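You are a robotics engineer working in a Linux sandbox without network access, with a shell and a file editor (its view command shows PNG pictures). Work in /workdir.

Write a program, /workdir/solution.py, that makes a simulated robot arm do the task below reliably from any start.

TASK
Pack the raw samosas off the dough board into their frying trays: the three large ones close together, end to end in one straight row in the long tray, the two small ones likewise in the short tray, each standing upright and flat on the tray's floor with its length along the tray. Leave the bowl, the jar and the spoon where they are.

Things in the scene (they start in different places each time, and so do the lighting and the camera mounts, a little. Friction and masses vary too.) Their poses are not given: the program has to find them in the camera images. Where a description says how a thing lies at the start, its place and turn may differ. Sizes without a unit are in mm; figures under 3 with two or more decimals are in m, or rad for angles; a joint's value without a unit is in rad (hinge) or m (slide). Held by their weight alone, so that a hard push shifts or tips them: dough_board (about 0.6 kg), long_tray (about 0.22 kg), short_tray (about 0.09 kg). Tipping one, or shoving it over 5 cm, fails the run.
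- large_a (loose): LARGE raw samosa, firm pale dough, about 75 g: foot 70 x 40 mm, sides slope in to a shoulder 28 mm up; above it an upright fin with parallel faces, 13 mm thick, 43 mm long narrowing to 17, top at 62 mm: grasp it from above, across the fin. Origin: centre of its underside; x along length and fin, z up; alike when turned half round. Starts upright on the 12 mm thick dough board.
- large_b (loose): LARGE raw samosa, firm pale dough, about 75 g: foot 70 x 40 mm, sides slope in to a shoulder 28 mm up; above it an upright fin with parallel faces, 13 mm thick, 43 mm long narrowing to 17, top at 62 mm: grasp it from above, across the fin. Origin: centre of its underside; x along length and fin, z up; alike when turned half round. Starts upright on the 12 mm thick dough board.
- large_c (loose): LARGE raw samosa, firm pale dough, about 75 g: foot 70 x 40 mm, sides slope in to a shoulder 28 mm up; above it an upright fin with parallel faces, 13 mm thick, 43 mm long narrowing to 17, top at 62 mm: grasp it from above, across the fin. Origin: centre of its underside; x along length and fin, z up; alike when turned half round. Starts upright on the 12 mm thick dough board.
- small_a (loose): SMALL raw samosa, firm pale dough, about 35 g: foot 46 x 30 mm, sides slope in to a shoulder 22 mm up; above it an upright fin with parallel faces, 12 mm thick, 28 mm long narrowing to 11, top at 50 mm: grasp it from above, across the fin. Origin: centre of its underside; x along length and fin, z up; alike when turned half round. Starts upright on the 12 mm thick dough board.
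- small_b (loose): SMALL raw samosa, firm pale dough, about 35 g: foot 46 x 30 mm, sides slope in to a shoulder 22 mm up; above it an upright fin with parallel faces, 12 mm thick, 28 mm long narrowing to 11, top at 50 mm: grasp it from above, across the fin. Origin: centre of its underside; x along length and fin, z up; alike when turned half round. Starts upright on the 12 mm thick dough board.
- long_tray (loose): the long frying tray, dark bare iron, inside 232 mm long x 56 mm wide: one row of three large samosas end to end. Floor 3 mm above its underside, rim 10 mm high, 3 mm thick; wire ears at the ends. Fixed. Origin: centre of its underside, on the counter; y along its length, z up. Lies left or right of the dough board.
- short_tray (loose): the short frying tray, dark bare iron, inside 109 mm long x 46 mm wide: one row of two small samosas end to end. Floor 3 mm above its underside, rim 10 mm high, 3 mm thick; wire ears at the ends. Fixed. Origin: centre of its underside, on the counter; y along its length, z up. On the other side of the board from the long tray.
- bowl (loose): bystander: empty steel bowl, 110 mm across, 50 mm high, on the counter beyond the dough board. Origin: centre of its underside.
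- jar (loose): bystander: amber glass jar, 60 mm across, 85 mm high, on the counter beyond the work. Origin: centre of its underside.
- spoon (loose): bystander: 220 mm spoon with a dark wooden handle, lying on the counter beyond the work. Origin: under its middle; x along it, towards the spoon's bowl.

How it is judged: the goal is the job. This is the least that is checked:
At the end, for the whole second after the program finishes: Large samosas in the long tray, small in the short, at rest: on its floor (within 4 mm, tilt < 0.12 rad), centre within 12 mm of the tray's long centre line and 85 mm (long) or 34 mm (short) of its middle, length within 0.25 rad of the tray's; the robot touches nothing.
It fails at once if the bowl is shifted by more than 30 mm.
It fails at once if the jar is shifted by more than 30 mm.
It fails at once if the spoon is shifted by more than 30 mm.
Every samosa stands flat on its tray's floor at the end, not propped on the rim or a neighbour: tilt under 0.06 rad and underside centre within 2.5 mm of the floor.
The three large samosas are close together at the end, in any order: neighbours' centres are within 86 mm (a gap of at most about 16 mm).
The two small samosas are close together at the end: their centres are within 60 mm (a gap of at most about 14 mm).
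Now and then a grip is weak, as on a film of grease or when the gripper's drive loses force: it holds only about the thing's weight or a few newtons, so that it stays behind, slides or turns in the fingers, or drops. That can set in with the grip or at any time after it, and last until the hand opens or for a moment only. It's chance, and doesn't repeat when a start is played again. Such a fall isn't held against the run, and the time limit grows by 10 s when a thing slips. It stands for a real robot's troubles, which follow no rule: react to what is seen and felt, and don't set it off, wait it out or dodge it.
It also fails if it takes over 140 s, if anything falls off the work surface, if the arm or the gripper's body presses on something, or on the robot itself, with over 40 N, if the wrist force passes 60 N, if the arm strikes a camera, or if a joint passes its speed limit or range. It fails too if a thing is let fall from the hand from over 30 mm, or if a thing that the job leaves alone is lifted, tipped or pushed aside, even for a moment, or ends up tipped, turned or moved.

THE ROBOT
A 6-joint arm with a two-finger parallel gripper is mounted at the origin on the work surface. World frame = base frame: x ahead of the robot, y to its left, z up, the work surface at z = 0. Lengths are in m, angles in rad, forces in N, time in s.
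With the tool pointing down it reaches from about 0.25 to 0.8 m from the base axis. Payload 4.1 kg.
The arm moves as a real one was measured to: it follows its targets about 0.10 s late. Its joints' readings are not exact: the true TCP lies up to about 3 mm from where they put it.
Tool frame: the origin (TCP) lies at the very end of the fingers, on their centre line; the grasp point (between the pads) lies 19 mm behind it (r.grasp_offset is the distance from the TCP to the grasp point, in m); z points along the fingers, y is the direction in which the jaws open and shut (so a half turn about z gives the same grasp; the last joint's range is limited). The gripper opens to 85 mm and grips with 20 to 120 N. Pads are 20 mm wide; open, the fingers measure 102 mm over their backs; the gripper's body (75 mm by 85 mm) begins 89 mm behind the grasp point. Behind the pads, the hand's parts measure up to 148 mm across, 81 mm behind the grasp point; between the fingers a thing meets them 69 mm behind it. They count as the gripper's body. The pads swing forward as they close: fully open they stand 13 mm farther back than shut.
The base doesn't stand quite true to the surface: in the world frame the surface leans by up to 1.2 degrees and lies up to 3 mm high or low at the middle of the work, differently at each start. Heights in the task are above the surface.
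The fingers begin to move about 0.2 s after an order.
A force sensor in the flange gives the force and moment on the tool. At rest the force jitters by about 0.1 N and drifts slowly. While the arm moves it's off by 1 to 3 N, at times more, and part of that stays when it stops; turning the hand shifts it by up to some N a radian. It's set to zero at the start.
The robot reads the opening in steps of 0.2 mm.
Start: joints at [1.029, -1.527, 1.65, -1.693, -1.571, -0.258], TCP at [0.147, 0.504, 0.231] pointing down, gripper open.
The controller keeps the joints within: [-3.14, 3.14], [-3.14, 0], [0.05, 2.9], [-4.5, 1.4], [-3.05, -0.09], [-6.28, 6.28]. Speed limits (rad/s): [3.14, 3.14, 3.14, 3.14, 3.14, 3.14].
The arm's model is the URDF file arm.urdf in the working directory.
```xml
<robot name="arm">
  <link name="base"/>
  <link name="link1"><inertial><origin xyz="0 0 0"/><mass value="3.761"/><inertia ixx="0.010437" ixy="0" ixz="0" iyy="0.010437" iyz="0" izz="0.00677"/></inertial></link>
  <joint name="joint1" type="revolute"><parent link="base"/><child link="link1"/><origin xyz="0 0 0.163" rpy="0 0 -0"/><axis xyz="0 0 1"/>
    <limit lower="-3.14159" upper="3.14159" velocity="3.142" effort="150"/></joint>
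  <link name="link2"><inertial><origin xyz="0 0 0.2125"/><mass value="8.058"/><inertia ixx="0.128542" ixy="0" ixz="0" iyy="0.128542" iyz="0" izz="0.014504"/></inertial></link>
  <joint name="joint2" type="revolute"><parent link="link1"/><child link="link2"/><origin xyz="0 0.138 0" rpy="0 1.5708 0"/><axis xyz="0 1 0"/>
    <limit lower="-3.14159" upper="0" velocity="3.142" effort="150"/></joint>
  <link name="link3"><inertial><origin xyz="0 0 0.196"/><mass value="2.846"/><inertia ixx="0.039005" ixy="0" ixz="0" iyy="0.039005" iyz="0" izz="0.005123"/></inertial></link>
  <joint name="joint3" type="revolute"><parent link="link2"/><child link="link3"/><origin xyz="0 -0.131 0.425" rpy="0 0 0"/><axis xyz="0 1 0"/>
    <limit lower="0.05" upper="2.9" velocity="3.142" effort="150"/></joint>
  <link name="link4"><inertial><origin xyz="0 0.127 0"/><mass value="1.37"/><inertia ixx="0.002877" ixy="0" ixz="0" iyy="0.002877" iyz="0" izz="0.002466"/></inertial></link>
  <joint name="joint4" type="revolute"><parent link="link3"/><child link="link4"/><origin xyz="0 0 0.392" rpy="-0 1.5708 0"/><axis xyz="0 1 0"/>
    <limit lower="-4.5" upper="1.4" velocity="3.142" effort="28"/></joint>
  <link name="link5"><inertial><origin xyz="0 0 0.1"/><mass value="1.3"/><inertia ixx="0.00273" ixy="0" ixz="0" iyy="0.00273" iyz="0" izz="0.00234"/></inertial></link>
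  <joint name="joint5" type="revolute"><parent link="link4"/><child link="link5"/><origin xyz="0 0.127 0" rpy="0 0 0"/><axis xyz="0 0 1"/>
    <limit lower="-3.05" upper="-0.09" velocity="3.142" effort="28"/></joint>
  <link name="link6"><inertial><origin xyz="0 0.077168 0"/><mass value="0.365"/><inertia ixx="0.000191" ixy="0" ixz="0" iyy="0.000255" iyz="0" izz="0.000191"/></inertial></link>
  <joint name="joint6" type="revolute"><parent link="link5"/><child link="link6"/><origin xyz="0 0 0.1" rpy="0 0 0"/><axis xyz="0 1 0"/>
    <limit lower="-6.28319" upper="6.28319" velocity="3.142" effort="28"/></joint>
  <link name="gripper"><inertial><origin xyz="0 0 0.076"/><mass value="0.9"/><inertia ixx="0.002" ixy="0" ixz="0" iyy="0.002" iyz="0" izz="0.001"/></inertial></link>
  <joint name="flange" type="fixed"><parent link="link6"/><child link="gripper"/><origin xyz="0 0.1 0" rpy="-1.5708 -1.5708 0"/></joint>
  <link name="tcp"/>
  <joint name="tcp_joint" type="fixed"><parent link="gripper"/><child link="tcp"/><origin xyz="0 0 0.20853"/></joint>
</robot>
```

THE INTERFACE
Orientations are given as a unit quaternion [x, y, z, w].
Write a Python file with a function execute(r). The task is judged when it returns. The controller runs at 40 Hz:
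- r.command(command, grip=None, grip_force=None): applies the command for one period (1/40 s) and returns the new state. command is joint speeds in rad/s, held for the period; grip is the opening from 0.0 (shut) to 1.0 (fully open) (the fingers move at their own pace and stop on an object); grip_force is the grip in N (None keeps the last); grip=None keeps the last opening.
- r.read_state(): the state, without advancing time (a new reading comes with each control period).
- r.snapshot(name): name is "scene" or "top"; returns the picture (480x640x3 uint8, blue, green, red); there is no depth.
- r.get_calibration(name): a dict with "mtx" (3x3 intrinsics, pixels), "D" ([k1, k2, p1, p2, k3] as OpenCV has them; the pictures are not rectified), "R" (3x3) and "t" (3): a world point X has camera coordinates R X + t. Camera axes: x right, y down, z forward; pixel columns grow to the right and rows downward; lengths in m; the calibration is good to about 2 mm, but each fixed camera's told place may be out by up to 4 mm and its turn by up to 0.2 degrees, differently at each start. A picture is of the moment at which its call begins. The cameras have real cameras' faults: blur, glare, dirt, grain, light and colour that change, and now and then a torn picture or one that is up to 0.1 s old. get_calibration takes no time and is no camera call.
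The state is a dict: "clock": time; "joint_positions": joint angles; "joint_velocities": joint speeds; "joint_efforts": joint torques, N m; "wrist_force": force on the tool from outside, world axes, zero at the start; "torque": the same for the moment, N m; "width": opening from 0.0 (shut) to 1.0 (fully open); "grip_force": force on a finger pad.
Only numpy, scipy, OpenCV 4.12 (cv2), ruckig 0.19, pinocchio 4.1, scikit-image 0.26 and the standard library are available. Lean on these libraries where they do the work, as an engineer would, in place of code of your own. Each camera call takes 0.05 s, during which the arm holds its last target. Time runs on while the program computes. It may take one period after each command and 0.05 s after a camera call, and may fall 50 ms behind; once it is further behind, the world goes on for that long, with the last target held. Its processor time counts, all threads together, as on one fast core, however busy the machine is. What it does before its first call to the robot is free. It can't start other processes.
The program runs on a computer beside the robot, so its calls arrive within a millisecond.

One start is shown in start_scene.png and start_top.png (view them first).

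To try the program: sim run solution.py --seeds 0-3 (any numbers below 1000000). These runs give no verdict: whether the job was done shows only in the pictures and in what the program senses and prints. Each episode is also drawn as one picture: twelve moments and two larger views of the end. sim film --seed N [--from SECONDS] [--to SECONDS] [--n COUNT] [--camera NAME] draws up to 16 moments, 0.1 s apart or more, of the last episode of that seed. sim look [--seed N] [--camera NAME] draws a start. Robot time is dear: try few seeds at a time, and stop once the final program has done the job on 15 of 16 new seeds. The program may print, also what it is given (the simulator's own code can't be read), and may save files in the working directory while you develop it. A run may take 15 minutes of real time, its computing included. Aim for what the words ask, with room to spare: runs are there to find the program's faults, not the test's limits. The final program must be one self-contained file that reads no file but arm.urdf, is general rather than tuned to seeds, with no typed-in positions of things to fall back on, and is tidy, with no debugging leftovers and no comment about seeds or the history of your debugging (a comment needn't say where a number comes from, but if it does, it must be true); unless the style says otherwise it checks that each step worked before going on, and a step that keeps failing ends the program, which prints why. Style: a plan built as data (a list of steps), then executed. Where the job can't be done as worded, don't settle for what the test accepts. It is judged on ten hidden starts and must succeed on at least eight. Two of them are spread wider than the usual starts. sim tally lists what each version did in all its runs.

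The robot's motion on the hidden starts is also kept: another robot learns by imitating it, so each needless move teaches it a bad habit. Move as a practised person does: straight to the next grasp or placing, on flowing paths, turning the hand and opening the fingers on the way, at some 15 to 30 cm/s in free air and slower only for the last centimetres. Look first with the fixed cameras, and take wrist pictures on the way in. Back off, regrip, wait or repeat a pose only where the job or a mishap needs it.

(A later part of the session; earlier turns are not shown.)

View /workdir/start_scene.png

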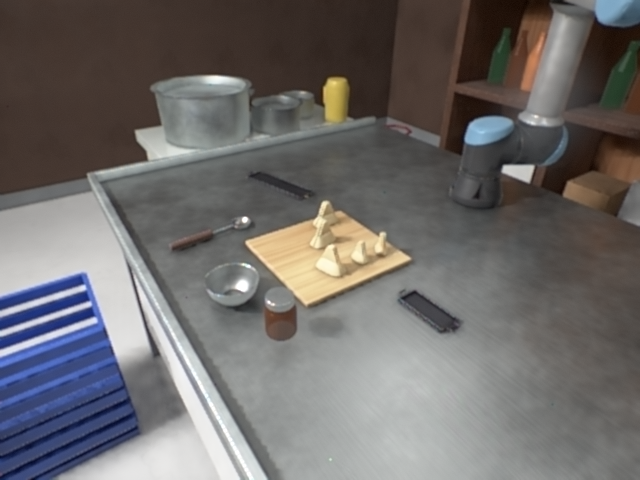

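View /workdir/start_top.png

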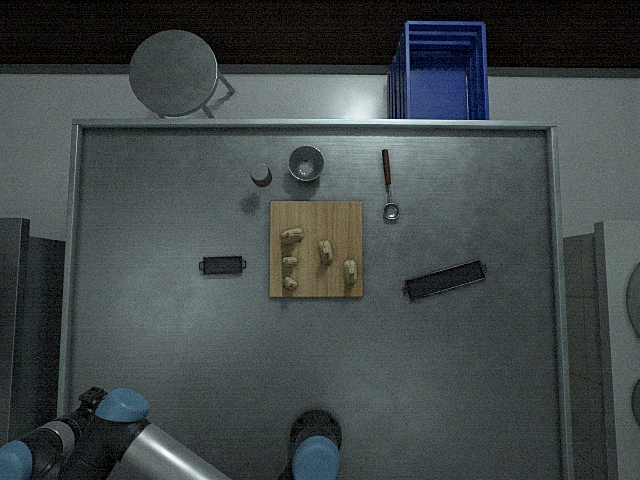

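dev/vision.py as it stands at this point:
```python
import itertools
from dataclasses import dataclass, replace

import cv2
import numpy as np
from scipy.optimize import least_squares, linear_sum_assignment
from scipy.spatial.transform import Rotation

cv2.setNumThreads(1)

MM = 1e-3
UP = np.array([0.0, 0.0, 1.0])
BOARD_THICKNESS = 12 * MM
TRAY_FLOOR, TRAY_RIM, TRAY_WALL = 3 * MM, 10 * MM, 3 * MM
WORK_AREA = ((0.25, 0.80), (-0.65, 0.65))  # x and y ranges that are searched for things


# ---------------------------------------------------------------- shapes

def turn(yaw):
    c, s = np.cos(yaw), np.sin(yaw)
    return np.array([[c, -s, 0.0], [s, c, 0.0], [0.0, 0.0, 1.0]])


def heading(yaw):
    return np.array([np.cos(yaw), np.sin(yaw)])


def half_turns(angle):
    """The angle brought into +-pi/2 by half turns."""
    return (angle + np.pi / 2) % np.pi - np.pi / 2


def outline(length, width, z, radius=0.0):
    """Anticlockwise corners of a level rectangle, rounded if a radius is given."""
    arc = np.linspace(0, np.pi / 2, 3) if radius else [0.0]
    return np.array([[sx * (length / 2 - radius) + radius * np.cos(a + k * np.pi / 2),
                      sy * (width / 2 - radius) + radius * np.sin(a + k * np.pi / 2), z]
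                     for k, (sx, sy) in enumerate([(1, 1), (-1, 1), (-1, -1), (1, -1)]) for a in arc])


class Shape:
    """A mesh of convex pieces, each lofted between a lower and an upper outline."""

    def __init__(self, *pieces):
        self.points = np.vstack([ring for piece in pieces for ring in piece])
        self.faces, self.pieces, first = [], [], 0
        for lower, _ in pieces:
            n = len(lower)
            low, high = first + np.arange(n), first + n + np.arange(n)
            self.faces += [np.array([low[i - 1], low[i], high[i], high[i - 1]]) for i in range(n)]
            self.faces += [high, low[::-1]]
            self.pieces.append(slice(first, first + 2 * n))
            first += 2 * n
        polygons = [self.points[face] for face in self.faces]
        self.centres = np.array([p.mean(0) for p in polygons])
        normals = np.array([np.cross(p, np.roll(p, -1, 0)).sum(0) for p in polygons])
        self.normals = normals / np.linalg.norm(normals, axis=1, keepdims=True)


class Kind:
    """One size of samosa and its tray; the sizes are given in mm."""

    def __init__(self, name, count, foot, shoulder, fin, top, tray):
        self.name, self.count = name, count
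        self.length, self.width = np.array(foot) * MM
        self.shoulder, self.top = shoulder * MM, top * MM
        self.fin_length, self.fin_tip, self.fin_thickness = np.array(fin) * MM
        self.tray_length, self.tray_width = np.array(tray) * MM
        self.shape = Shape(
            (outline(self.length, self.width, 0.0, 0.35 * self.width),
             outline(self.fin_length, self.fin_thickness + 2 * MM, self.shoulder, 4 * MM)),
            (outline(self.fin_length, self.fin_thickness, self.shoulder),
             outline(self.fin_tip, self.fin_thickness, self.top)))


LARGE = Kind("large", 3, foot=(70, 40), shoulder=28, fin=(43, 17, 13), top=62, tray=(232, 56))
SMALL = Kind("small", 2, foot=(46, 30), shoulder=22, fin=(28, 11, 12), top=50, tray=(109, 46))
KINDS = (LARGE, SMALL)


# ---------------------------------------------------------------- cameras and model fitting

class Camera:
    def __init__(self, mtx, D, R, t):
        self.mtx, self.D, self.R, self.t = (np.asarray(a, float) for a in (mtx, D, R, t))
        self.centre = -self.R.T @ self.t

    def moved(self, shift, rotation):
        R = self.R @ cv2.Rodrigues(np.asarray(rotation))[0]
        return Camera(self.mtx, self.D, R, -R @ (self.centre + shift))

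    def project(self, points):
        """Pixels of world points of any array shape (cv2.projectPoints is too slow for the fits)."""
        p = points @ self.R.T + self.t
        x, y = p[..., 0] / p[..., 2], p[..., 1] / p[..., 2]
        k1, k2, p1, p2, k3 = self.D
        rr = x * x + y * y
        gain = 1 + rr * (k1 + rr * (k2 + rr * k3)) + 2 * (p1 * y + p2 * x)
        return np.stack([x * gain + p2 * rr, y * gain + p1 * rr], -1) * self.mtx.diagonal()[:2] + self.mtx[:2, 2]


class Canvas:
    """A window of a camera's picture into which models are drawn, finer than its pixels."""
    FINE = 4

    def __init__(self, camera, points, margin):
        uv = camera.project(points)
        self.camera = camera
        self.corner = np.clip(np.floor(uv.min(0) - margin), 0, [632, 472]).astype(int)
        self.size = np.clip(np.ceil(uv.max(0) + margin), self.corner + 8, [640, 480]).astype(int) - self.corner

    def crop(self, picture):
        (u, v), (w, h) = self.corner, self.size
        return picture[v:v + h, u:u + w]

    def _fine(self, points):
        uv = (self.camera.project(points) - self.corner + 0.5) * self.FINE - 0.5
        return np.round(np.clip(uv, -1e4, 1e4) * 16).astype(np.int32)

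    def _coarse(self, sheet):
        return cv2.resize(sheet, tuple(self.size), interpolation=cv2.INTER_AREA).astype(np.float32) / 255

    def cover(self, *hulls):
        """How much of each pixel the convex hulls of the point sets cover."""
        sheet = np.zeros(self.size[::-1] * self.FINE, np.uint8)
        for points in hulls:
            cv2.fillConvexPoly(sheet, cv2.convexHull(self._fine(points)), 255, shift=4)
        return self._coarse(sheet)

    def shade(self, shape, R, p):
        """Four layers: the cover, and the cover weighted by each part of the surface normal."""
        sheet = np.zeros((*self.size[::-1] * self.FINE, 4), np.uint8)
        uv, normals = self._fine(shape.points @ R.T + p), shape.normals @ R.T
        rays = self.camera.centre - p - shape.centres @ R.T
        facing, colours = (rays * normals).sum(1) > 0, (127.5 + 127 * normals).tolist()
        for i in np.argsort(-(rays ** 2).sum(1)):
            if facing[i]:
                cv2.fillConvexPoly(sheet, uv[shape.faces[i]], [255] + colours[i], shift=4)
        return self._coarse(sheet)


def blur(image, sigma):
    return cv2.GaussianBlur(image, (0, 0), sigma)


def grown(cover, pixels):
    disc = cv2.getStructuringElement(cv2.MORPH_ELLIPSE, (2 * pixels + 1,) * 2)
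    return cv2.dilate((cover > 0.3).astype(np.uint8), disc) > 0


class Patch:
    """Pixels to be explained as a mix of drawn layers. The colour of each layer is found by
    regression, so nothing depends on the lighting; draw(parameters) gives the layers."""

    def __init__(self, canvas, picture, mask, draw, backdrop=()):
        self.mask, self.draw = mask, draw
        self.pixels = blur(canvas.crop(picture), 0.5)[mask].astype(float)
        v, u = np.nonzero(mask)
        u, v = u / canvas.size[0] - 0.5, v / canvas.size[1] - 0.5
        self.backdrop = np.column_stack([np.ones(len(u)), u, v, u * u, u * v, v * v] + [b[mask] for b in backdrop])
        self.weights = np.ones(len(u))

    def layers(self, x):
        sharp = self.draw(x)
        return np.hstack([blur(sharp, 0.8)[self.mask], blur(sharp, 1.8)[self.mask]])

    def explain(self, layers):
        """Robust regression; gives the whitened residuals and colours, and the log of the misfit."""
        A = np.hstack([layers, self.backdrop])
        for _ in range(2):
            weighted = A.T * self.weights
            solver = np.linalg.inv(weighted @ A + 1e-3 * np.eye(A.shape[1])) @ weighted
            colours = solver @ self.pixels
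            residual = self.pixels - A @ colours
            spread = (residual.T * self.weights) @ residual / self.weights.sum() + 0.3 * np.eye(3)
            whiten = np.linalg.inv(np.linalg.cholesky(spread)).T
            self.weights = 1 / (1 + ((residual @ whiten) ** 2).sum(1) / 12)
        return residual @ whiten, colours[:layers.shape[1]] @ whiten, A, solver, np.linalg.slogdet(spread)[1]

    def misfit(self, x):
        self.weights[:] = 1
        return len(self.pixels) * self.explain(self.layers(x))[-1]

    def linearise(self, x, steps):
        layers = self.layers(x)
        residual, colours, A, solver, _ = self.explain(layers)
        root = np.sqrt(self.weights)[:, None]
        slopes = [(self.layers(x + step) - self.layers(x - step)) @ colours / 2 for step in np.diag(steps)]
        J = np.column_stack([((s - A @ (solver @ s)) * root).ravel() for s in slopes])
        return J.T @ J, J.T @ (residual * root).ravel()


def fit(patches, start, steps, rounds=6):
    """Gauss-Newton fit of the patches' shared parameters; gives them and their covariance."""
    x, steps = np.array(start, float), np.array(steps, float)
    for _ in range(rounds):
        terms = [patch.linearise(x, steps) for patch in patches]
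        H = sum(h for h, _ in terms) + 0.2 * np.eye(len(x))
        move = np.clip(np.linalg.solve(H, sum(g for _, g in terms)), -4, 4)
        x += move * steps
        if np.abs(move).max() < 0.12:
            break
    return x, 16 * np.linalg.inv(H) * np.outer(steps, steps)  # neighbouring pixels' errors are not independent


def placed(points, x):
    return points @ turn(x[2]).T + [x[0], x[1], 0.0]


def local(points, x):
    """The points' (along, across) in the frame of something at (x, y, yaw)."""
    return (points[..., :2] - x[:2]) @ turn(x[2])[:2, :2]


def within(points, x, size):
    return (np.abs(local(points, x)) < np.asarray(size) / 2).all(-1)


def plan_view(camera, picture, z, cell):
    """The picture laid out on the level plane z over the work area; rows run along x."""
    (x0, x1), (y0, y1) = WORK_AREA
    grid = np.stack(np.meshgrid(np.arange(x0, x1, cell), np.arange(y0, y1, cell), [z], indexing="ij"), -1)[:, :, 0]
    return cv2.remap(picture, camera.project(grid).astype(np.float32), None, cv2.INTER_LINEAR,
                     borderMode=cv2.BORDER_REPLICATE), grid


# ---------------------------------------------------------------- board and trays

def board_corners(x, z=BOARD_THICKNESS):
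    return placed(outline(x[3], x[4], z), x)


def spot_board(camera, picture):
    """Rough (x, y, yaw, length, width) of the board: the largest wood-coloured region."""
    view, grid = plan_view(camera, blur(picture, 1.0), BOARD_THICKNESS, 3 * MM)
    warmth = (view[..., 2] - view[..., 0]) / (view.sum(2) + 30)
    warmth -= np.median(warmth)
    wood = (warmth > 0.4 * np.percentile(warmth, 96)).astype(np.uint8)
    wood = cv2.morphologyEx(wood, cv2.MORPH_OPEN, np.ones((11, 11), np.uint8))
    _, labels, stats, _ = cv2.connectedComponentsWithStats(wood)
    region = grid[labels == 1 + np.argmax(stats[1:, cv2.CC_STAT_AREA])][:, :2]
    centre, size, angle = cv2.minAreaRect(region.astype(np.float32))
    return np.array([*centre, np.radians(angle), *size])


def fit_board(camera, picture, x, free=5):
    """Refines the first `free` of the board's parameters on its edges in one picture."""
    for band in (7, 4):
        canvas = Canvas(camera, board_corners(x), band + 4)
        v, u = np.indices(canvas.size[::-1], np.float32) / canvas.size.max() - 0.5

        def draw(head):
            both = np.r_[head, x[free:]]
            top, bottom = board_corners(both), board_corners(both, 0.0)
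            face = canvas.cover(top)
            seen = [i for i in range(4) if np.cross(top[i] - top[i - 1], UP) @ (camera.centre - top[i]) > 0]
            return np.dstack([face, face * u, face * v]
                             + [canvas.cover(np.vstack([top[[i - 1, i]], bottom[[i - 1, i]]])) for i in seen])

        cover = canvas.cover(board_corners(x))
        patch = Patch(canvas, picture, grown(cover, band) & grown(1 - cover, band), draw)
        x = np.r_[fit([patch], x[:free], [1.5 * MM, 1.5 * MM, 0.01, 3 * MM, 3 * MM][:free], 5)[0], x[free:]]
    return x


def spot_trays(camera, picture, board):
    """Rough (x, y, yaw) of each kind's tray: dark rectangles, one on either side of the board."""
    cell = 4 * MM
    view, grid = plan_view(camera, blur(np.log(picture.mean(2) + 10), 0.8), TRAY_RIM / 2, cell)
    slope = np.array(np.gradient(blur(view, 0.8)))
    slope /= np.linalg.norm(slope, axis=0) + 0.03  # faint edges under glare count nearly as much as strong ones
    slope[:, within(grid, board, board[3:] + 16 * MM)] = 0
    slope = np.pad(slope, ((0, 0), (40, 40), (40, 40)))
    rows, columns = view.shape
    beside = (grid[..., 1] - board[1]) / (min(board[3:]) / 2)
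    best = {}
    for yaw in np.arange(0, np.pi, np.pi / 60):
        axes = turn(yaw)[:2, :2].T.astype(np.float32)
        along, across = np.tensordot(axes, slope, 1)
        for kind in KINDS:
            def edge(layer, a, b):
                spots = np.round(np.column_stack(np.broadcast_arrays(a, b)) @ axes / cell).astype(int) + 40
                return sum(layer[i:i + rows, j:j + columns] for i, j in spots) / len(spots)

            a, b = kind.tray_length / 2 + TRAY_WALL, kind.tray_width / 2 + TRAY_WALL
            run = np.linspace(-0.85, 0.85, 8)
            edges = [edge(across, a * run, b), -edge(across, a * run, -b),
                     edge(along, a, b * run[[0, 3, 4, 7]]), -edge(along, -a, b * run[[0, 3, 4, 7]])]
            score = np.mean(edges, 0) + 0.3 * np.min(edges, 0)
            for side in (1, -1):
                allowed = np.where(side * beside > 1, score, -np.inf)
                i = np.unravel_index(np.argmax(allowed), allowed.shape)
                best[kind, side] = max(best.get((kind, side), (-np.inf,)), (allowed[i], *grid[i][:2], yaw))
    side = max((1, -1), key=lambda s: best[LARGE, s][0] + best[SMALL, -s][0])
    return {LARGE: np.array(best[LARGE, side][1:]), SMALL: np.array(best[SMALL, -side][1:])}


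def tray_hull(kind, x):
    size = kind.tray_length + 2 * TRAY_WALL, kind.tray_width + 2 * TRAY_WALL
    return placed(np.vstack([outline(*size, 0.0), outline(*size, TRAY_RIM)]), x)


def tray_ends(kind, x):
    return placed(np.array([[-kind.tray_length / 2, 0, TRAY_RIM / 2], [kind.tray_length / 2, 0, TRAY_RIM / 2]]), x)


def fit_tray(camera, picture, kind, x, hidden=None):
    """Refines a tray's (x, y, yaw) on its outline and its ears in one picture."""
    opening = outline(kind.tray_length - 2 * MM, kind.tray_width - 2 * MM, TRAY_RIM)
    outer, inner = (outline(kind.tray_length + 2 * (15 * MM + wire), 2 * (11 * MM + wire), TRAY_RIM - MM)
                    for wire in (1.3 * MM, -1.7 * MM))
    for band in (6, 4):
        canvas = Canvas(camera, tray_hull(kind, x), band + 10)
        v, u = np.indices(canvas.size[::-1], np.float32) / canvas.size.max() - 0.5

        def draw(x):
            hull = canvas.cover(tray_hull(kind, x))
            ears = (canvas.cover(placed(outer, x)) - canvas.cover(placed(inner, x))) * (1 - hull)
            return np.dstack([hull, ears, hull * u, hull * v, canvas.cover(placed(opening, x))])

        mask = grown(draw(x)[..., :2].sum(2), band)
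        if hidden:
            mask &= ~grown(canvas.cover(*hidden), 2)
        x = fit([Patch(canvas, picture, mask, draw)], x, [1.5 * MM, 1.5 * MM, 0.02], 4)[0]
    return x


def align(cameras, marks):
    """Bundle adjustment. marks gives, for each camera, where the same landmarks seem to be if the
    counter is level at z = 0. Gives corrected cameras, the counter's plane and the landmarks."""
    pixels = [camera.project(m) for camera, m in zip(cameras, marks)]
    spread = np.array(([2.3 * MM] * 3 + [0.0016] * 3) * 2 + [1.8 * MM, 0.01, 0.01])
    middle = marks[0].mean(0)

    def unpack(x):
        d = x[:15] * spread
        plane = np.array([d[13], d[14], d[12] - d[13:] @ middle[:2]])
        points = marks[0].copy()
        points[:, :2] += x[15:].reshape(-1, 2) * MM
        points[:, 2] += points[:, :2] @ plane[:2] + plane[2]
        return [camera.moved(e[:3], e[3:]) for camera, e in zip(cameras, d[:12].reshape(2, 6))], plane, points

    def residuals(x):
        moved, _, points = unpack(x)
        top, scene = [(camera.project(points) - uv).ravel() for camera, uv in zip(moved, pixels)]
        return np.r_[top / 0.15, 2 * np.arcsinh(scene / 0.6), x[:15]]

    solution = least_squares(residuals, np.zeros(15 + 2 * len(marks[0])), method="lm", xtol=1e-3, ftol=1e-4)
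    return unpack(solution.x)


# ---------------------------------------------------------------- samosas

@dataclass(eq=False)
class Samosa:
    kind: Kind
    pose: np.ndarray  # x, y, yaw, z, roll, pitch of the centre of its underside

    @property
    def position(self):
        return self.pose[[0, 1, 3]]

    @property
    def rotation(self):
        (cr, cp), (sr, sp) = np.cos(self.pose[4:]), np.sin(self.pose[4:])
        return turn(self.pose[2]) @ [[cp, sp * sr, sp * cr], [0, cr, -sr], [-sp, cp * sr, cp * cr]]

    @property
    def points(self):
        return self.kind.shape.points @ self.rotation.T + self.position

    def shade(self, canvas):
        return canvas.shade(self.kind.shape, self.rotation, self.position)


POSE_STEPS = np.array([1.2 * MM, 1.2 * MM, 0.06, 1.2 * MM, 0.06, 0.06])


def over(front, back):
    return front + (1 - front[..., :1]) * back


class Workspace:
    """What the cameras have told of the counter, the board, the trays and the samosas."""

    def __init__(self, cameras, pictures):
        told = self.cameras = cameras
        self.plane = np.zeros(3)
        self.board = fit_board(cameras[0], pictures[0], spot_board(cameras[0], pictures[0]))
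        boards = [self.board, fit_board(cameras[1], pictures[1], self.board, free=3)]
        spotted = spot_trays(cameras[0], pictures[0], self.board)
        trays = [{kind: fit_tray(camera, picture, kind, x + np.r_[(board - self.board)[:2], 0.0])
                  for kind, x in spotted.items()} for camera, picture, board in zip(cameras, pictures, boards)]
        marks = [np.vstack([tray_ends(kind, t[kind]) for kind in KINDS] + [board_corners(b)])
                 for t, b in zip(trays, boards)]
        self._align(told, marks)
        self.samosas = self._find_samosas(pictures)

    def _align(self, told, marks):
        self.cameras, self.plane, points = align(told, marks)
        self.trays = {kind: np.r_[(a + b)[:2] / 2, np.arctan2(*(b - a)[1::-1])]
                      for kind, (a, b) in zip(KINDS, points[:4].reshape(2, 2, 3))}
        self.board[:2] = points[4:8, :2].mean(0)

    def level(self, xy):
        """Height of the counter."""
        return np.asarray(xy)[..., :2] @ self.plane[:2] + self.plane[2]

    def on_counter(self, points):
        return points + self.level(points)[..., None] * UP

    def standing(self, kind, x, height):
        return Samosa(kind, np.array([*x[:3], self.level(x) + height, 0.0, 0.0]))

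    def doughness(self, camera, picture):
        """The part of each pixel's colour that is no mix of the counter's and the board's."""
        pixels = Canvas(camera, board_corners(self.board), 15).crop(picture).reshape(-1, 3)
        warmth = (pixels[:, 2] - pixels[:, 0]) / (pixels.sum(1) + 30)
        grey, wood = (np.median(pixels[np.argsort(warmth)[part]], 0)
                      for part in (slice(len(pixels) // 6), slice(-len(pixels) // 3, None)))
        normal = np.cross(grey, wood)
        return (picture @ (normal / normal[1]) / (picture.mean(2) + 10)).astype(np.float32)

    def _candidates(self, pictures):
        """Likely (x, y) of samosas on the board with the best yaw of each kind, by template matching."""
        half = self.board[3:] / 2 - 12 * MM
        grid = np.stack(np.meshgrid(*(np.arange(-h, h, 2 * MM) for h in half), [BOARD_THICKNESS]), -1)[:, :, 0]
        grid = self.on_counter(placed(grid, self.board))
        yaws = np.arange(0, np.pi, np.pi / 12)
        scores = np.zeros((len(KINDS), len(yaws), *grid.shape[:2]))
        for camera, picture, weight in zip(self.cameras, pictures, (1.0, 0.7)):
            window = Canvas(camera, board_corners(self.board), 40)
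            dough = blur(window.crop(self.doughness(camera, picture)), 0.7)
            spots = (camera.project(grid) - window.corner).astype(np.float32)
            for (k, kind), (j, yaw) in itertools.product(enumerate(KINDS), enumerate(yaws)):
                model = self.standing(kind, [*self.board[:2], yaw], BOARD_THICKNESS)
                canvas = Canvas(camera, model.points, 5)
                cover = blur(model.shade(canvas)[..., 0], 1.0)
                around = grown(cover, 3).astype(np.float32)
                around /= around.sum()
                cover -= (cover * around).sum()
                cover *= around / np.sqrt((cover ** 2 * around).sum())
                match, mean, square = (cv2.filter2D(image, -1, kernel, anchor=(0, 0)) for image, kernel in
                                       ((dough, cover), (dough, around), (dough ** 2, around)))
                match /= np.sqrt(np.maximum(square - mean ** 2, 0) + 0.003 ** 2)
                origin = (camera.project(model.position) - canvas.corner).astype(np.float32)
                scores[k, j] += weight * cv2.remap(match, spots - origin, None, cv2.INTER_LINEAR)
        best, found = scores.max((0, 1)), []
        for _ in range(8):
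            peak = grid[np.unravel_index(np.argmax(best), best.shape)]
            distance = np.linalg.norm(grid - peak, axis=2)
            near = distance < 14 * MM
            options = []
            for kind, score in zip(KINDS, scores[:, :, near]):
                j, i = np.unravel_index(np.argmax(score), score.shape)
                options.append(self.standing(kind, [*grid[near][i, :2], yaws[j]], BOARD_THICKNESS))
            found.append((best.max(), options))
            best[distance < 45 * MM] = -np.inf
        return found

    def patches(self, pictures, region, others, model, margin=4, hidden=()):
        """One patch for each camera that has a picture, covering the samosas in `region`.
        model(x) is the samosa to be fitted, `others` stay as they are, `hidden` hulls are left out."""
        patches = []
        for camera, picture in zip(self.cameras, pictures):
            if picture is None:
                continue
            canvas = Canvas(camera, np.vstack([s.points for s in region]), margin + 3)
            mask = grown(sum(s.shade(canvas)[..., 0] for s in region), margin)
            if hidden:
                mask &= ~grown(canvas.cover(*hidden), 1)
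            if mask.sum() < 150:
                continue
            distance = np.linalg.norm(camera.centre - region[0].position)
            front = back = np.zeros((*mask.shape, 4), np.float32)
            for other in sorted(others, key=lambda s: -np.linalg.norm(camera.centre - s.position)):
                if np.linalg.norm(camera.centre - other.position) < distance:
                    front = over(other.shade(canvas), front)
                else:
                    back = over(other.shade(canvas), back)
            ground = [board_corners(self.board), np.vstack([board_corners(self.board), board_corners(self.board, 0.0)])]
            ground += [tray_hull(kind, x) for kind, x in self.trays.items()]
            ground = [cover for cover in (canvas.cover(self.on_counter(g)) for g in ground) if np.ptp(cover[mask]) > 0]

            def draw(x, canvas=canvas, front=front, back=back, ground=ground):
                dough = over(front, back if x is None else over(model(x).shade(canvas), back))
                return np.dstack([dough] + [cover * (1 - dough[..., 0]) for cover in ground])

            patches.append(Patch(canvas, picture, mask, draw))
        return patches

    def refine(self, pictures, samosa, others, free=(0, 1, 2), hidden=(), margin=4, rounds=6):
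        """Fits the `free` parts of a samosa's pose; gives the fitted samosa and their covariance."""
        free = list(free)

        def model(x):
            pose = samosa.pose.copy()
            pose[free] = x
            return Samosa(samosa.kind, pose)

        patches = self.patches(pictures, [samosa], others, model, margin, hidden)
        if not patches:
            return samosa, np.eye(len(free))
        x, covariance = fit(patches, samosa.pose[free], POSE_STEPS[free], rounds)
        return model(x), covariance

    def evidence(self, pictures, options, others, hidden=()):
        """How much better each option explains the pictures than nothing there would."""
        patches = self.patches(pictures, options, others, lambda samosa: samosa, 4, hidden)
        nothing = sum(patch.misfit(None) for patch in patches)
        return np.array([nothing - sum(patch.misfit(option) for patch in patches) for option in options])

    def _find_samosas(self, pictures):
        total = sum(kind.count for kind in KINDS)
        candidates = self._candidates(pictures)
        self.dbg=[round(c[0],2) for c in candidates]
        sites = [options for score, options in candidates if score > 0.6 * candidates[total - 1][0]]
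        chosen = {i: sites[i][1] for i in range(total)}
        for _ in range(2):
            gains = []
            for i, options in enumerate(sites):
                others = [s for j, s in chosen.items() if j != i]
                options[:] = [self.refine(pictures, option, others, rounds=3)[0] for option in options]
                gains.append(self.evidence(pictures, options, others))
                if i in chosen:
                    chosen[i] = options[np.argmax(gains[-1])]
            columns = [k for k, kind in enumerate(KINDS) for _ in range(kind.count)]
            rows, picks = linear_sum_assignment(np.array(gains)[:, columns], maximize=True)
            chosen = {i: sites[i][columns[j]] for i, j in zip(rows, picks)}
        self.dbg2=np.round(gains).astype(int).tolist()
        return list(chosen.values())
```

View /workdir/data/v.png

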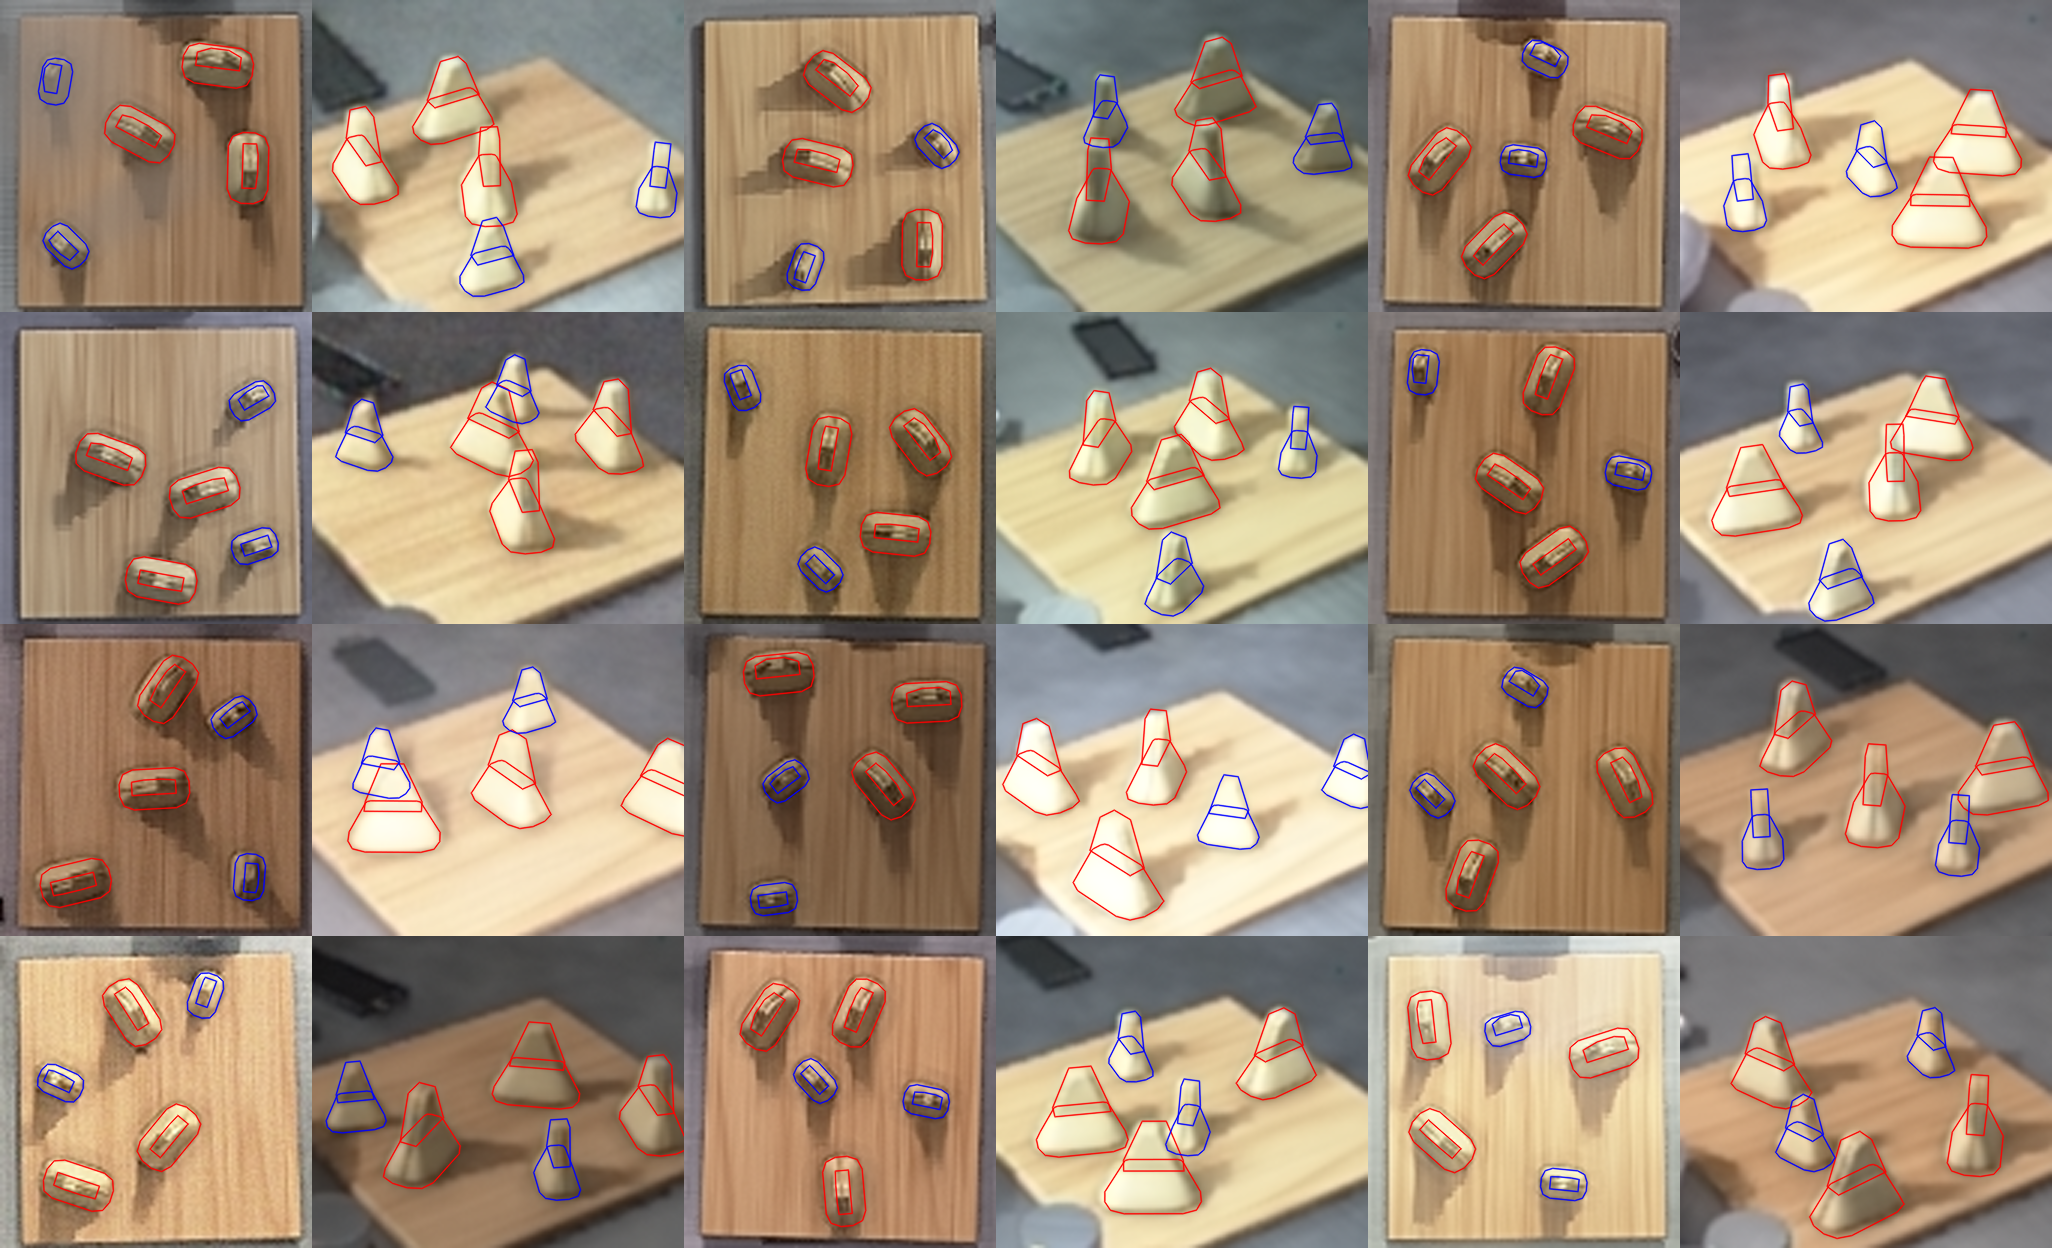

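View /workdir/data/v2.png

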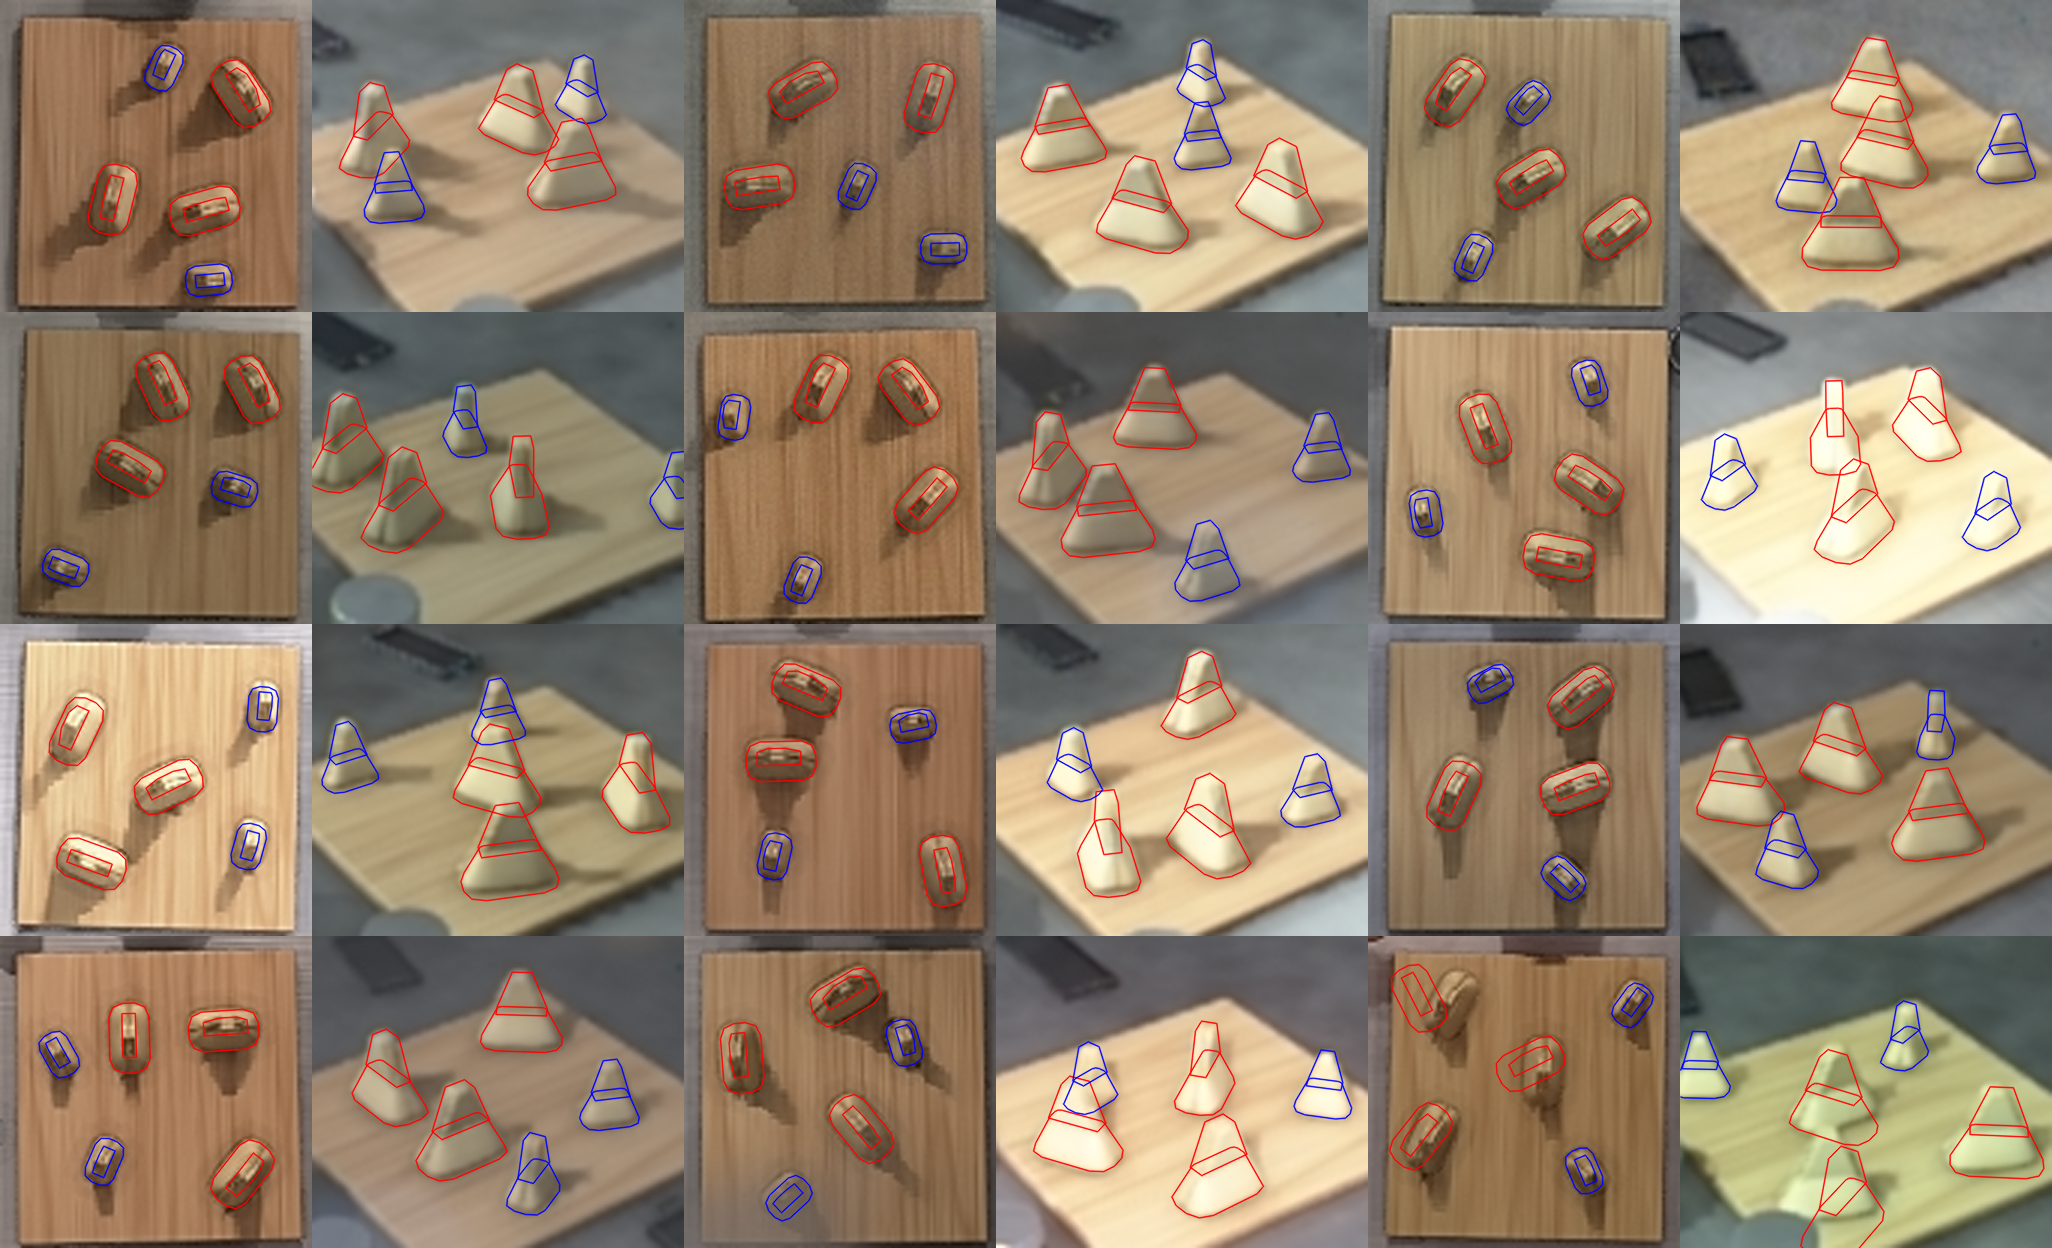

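```bash
cd /workdir/dev; python - <<'E'
s=open('vision.py').read()
a=s.index("            dough = blur(window.crop");b=s.index("        best, found = scores.max")
s=s[:a]+'''            image = np.log(blur(window.crop(picture), 0.7) + 10)
            image -= image.mean((0, 1))
            products = (image[..., :, None] * image[..., None, :]).reshape(*image.shape[:2], 9)
            spots = (camera.project(grid) - window.corner).astype(np.float32)
            for (k, kind), (j, yaw) in itertools.product(enumerate(KINDS), enumerate(yaws)):
                model = self.standing(kind, [*self.board[:2], yaw], BOARD_THICKNESS)
                canvas = Canvas(camera, model.points, 5)
                cover = blur(model.shade(canvas)[..., 0], 1.0)
                around = grown(cover, 3).astype(np.float32)
                around /= around.sum()
                cover -= (cover * around).sum()
                cover *= around / np.sqrt((cover ** 2 * around).sum())
                where = spots - (camera.project(model.position) - canvas.corner).astype(np.float32)
                match, mean, square = (
                    cv2.remap(cv2.filter2D(layers, -1, kernel, anchor=(0, 0)), where, None, cv2.INTER_LINEAR)
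                    for layers, kernel in ((image, cover), (image, around), (products, around)))
                spread = square.reshape(*mean.shape, 3) - mean[..., :, None] * mean[..., None, :]
                spread += 0.003 ** 2 * np.eye(3) + SH
                scores[k, j] += weight * (match * np.linalg.solve(spread, match[..., None])[..., 0]).sum(-1)
'''+s[b:]
s=s.replace("np.arange(-h, h, 2 * MM)","np.arange(-h, h, 4 * MM)").replace("np.arange(0, np.pi, np.pi / 12)\n        scores","np.arange(0, np.pi, np.pi / 8)\n        scores")
s=s.replace("MM = 1e-3\n","MM = 1e-3\nSH=0.15**2\n")
s=s.replace("        self.samosas = self._find_samosas(pictures)\n","        self.slant = None\n        self.samosas = self._find_samosas(pictures)\n")
s=s.replace('''            def draw(x, canvas=canvas, front=front, back=back, ground=ground):
                dough = over(front, back if x is None else over(model(x).shade(canvas), back))
                return np.dstack([dough] + [cover * (1 - dough[..., 0]) for cover in ground])
''','''            if self.slant is not None:
                ground.append(blur(canvas.cover(*self.shadows(others + region[:1], self.slant)), 1.0))

            def draw(x, canvas=canvas, front=front, back=back, ground=ground):
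                dough = over(front, back if x is None else over(model(x).shade(canvas), back))
                return np.dstack([dough] + [cover * (1 - dough[..., 0]) for cover in ground])
''')
s=s.replace('''    def patches(self''','''    def shadows(self, samosas, slant):
        """Hulls of the shadows, for light that moves by `slant` in x and y per unit of height."""
        hulls = []
        for samosa in samosas:
            points = samosa.points
            fall = points[:, 2:] - points[:, 2].min()
            hulls += [(points + fall * [*slant, -1])[piece] for piece in samosa.kind.shape.pieces]
        return hulls

    def _find_slant(self, picture, samosas):
        """The slant of the light whose shadows best match the dark parts of the board."""
        canvas = Canvas(self.cameras[0], board_corners(self.board), 0)
        bare = ~grown(canvas.cover(*(s.points for s in samosas)), 1)
        bare &= ~grown(1 - canvas.cover(self.on_counter(board_corners(self.board))), 2)
        grey = canvas.crop(picture).mean(2)
        dark = np.log(cv2.medianBlur(grey.astype(np.uint8), 31) + 5.0) - np.log(grey + 5.0)

        def score(slant):
            cover = canvas.cover(*self.shadows(samosas, slant))[bare]
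            return cover @ dark[bare] / np.sqrt(cover.sum() + 20)

        slant = max((1.1 * heading(a) for a in np.arange(12) * np.pi / 6), key=score)
        for step in (0.3, 0.2, 0.1):
            slant = max([slant] + [slant + step * heading(a) for a in np.arange(6) * np.pi / 3], key=score)
        return slant

    def patches(self''')
s=s.replace('''            chosen = {i: sites[i][columns[j]] for i, j in zip(rows, picks)}
''','''            chosen = {i: sites[i][columns[j]] for i, j in zip(rows, picks)}
            if self.slant is None:
                self.slant = self._find_slant(pictures[0], list(chosen.values()))
''')
open('vision.py','w').write(s)
E
sed -i 's/W.dbg2)/W.slant,W.dbg2)/' t3.py
OMP_NUM_THREADS=1 python t3.py
```

```text
0 1.77 [13.5 13.3 13.  11.7 10.8  9.4  5.7  5.7] [-1.3 -0.3] [[4913, 2791], [5466, 1767], [2080, 3616], [3894, 2760], [1741, 3627], [-1646, -1655]]
     [-2.1 -4.2  2.3] [  0.   -1.9   0.    0.5   0.3 -11.1  -3.6   0.   -9.4   0.8   0.6   1.   -4.4  -1.3   4.2] [0.5 0.6 1.7 0.6 0.8 1.8]
1 1.94 [10.9 10.6 10.5  8.6  7.9  5.9  5.6  5.4] [-0.3  1.1] [[4213, 1616], [3997, 3094], [4090, 2082], [1849, 3726], [1367, 2960], [-1119, -1512], [-2288, -2179], [158, -857]]
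     [-0.6 -1.7  1.8] [-0.4 -0.6 12.8  0.   1.5  2.5  0.4  0.  -0.5 -2.  -2.7  0.   0.8  2.4 -0.7] [0.7 0.6 1.9 0.6 0.7 2.3]
2 1.7 [12.6 12.3 10.9 10.7 10.5  5.6  5.2  4.9] [-1.3  0. ] [[1513, 2595], [4133, 1618], [3002, 1344], [3492, 2286], [2230, 2693]]
     [-4.  -4.9  1.7] [ 0.  -1.9  0.   2.8  4.6  1.3 -1.1  2.4 -2.9 -0.5  0.  -5.4  3.1 -0.7 13.2] [0.5 0.7 1.8 0.8 1.  3. ]
3 1.8 [12.8 11.5 11.   9.5  9.   5.8  5.7  5.2] [-0.9  0.7] [[5409, 3315], [3398, 1055], [3649, 2025], [751, 3863], [2119, 4652], [-1046, -781], [-3670, -2468]]
     [-1.2 -3.7  0. ] [ 0.   0.  -1.9 -0.1 -1.4  0.   0.   0.7  4.4  2.4  2.9 -1.4 -0.7 -1.8  2. ] [0.5 0.6 1.5 0.6 0.7 1.9]
4 1.88 [11.5 10.9 10.9 10.3  9.6  6.8  6.7  5.3] [-1.3  0.1] [[3647, 2023], [2424, 3447], [4113, 2870], [3971, 1840], [2189, 3983], [-4769, -4174], [-3963, -2120]]
     [-3.7 -4.2  6. ] [-3.  -0.2  3.2 -0.1 -1.7 -4.2  2.5  0.   4.1  0.   1.4 -0.9  0.5  2.   0. ] [0.7 0.7 2.3 0.6 0.9 2.2]
5 1.61 [12.7 12.6 11.7 11.7 11.5  6.5  5.4  5.1] [-1.4  0.1] [[2271, 4373], [4773, 2163], [2724, 1785], [4245, 1409], [2121, 3470]]
     [-3.3 -7.7  5.4] [ 1.7  3.7  0.  -0.4  0.   0.7 -1.2 -1.  -7.3  0.  -0.3 -2.5  2.   2.9  0.9] [0.5 0.6 1.6 0.6 0.8 2.3]
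6 1.67 [12.7 12.6 12.  11.6 10.4  5.3  5.3  5.2] [-1.1 -0.7] [[3788, 2053], [6165, 2605], [3250, 2118], [2934, 4898], [666, 3390]]
     [-1.5 -6.9 -2.3] [ 0.  -1.8  1.1 -0.7 -1.9  3.3  3.5  0.   0.  -0.3  1.3 -2.8  3.6  1.2 -5.5] [0.7 0.7 2.4 0.5 0.6 1.7]
7 1.63 [13.4 12.7 11.8 11.7 11.   7.4  6.6  6.3] [-1.4 -0.3] [[3685, 3059], [1790, 4014], [3714, 3213], [2510, 6037], [5229, 3131], [-1031, -1358]]
     [-3.1 -4.   0.7] [-1.3  0.8  2.3  0.   0.   0.   0.7 -0.7  6.4 -1.3 -0.6 -0.9  0.7  0.2 -1.1] [0.5 0.8 2.2 0.5 0.7 1.4]
8 1.67 [14.3 13.2 13.1 12.3 12.1  5.3  5.2  5. ] [-1.2 -0.2] [[4545, 2621], [2541, 2167], [1224, 2561], [4991, 1656], [1759, 2837]]
     [-5.7 -6.3  1.9] [ 0.1 -4.6  0.  -0.3 -3.7 -5.1 -0.2  0.   1.5  0.   2.5 -7.5  2.5  2.4  5.6] [0.6 0.5 1.6 0.6 0.8 2.3]
9 1.82 [13.2 12.6 12.5 12.4 11.8  8.   7.2  6.4] [-1.2  0.5] [[4035, 2633], [4026, 1620], [1546, 3226], [3105, 2754], [2077, 3296], [-423, -164], [-3139, -1684]]
     [-4.  -6.3  4.6] [-2.  -1.9 -4.6 -0.5 -1.2  1.3  0.4  1.7  7.4  0.   0.   0.   1.3  4.  -3.5] [0.6 0.6 1.8 0.6 0.9 2.2]
10 1.71 [12.7 12.6 11.8 11.8 10.3  5.2  5.1  5. ] [-1.2 -0.1] [[4869, 2449], [3839, 1785], [2594, 3886], [3161, 867], [1471, 3178]]
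     [-2.3 -3.6  4.7] [ 1.   0.   7.1 -0.5 -1.4 -1.2  0.   1.8 10.2 -2.3 -0.  -5.2  1.6  3.1  0. ] [0.6 0.6 1.9 0.7 0.8 2.2]
11 1.98 [12.6 12.4 11.1 10.8  9.7  8.6  7.9  7.3] [-1.2  0.3] [[1486, 3560], [3677, 2827], [4401, 1575], [1771, 2530], [5098, 2584], [-2588, -2548], [-56, 843], [-2070, -1565]]
     [-4.3 -5.9  2. ] [-0.4  0.   0.   2.5  5.   7.7  1.2  1.6  6.4 -1.9 -0.6 -8.1  0.  -0.2 -5.8] [0.5 0.7 1.8 0.5 0.8 1.8]
12 1.75 [12.8 12.7 12.6 11.4 10.2  6.4  5.5  5.3] [-0.9  1. ] [[1312, 2699], [4205, 1901], [2252, 4257], [3102, 1219], [2491, 323], [-862, -688]]
     [-4.1 -2.6 -1.8] [-0.9  1.3 -8.1  0.5 -1.4  0.   1.1  0.   2.1 -5.2  0.  -6.4  0.  -2.9  1.7] [0.6 0.4 2.  0.7 1.1 3. ]
13 1.7 [12.5 12.4 12.2 10.9 10.7  7.7  5.4  5.3] [-0.8  0.5] [[4579, 3165], [5344, 1929], [4456, 2984], [1064, 2435], [2647, 4414], [-1522, -1042]]
     [-4.4 -4.8 -1.2] [ 0.  -3.1 -0.1 -1.8  0.   0.   1.4  2.8 -8.4 -2.7 -3.7  2.8  1.5  0.3  1.8] [0.6 0.7 1.9 0.5 0.7 2.7]
14 1.77 [12.1 11.  10.8  9.7  9.5  7.   4.8  4.8] [-0.9  0.5] [[5588, 2317], [1068, 2192], [3273, 4196], [3313, 1227], [3676, 1710], [-1453, -761]]
     [-4.3 -5.1  3.8] [  0.1   0.  -11.6   0.1   1.4   1.4  -2.5  -2.6   0.6  -0.9  -2.9  -2.9   0.    5.5   0. ] [0.5 0.5 1.5 0.6 0.8 2.6]
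15 1.8 [11.9 11.6 11.4 10.5 10.1  7.   5.9  5.4] [-0.6  0.6] [[2529, 2057], [3652, 1501], [1401, 3965], [4227, 2284], [995, 2508], [-2136, -2142]]
     [-1.4 -4.1  4.9] [-1.9 -4.1  6.5  0.1  0.   8.2  0.   0.  -7.2  1.1  1.7 -4.  -1.2 -0.7  0. ] [0.7 0.7 1.8 0.6 0.8 2.2]
16 1.85 [11.4 10.8 10.5  9.8  9.2  6.   5.9  5. ] [-0.7  0.6] [[2007, 2726], [3145, 1630], [3862, 1755], [4649, 1687], [2373, 4170], [-1171, -1073], [-3520, -3669]]
     [-4.7 -3.1  3.1] [ 1.4 -3.1 -4.8 -2.   0.  -0.9  2.1 -2.8  0.  -0.   0.   6.9  0.   0.3  0.6] [0.7 0.6 2.  0.6 0.8 2.8]
17 1.79 [11.4 10.5 10.   9.6  8.8  5.9  5.2  5. ] [-1.1 -0.4] [[4827, 2669], [1374, 3108], [3643, 2084], [2218, 2403], [2909, 2123], [-3047, -2300]]
     [-5.3 -8.1  5.2] [ 0.5  1.6 -1.4  0.  -0.4 -4.7  1.6  2.5  0.3 -1.9 -0.1  6.8 -2.7  0.   0. ] [0.6 0.6 1.8 0.5 0.7 1.9]
18 1.91 [9.1 8.9 8.9 8.  7.  6.3 6.  5.9] [-1.2  0.6] [[3285, 1401], [4002, 2395], [2353, 684], [2461, 4469], [864, 3577], [-3005, -2656], [-1880, -2379], [-2192, -1861]]
     [-6.9 -2.5 -1.8] [-4.2  0.6  2.8  3.1  3.4  7.1  0.  -2.9  0.  -1.2 -1.6 -1.   0.4  0.  -5.6] [0.7 0.6 2.2 0.6 0.9 2.2]
19 1.65 [13.3 12.8 12.1 11.8 11.5  5.7  5.3  5.1] [-1.1  0.1] [[5633, 2964], [2489, 1857], [3412, 2911], [1814, 2995], [2400, 3369]]
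     [-6.8 -6.   0.2] [  4.1   0.    0.3  -0.1  -3.7   0.   -1.1  -3.3  -9.9   2.3   0.2   3.3   0.    3.6 -20.3] [0.5 0.7 1.8 0.6 0.9 2. ]
20 1.75 [13.6 13.1 12.9 12.6 12.   6.3  6.   5.5] [-1.2  0. ] [[3191, 2088], [3982, 1889], [3405, 2091], [1692, 3137], [870, 2292]]
     [-5.7 -2.7 -0.2] [ 0.  -0.8  0.   0.5  0.  -1.4 -2.2  0.5 18.4 -1.3 -1.8 -5.2  4.7  4.9  4.6] [0.6 0.6 2.  0.6 0.9 2.3]
21 1.67 [14.2 14.  14.  13.5 13.4  6.   5.8  5.1] [-0.9 -0.1] [[2439, 3312], [4555, 2193], [4496, 2411], [4385, 1640], [2082, 3568]]
     [-3.8 -4.9  5.5] [ 2.9  0.   8.9 -3.5 -3.3  0.   0.   0.1 -3.8  0.4  0.8 -3.5 -3.9 -1.4  2.1] [0.7 0.6 1.7 0.6 0.9 2. ]
22 1.8 [13.  13.  11.2 10.5  7.8  5.6  5.3  5.2] [-0.9 -0.8] [[2781, 1454], [2384, 560], [3001, 2112], [-566, 1122], [2422, 4293], [-686, -968], [-3650, -3228], [-1234, -1459]]
     [-3.3 -3.5  8.6] [ 0.   0.  -0.8  1.4 -0.  -5.  -0.  -3.2  3.4  4.1  5.1 30.  -1.   1.3  0. ] [0.8 0.8 2.1 0.4 0.6 1.6]
23 1.91 [8.9 8.  7.6 6.9 6.8 6.6 6.2 5.5] [-0.9 -0.2] [[2605, 832], [1956, 3058], [2155, 1596], [1671, 1049], [3261, 5826], [120, 699], [-1690, -663], [-540, -118]]
     [ 2.6  1.3 -2.2] [ -0.6   0.   14.5   0.   -3.3   8.3  12.7   8.4 -17.4  14.3   6.3  -5.8  -1.4  -4.9   0. ] [0.7 0.6 3.3 0.8 1.  2.9]
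[2.2 2.2 5.9]
```

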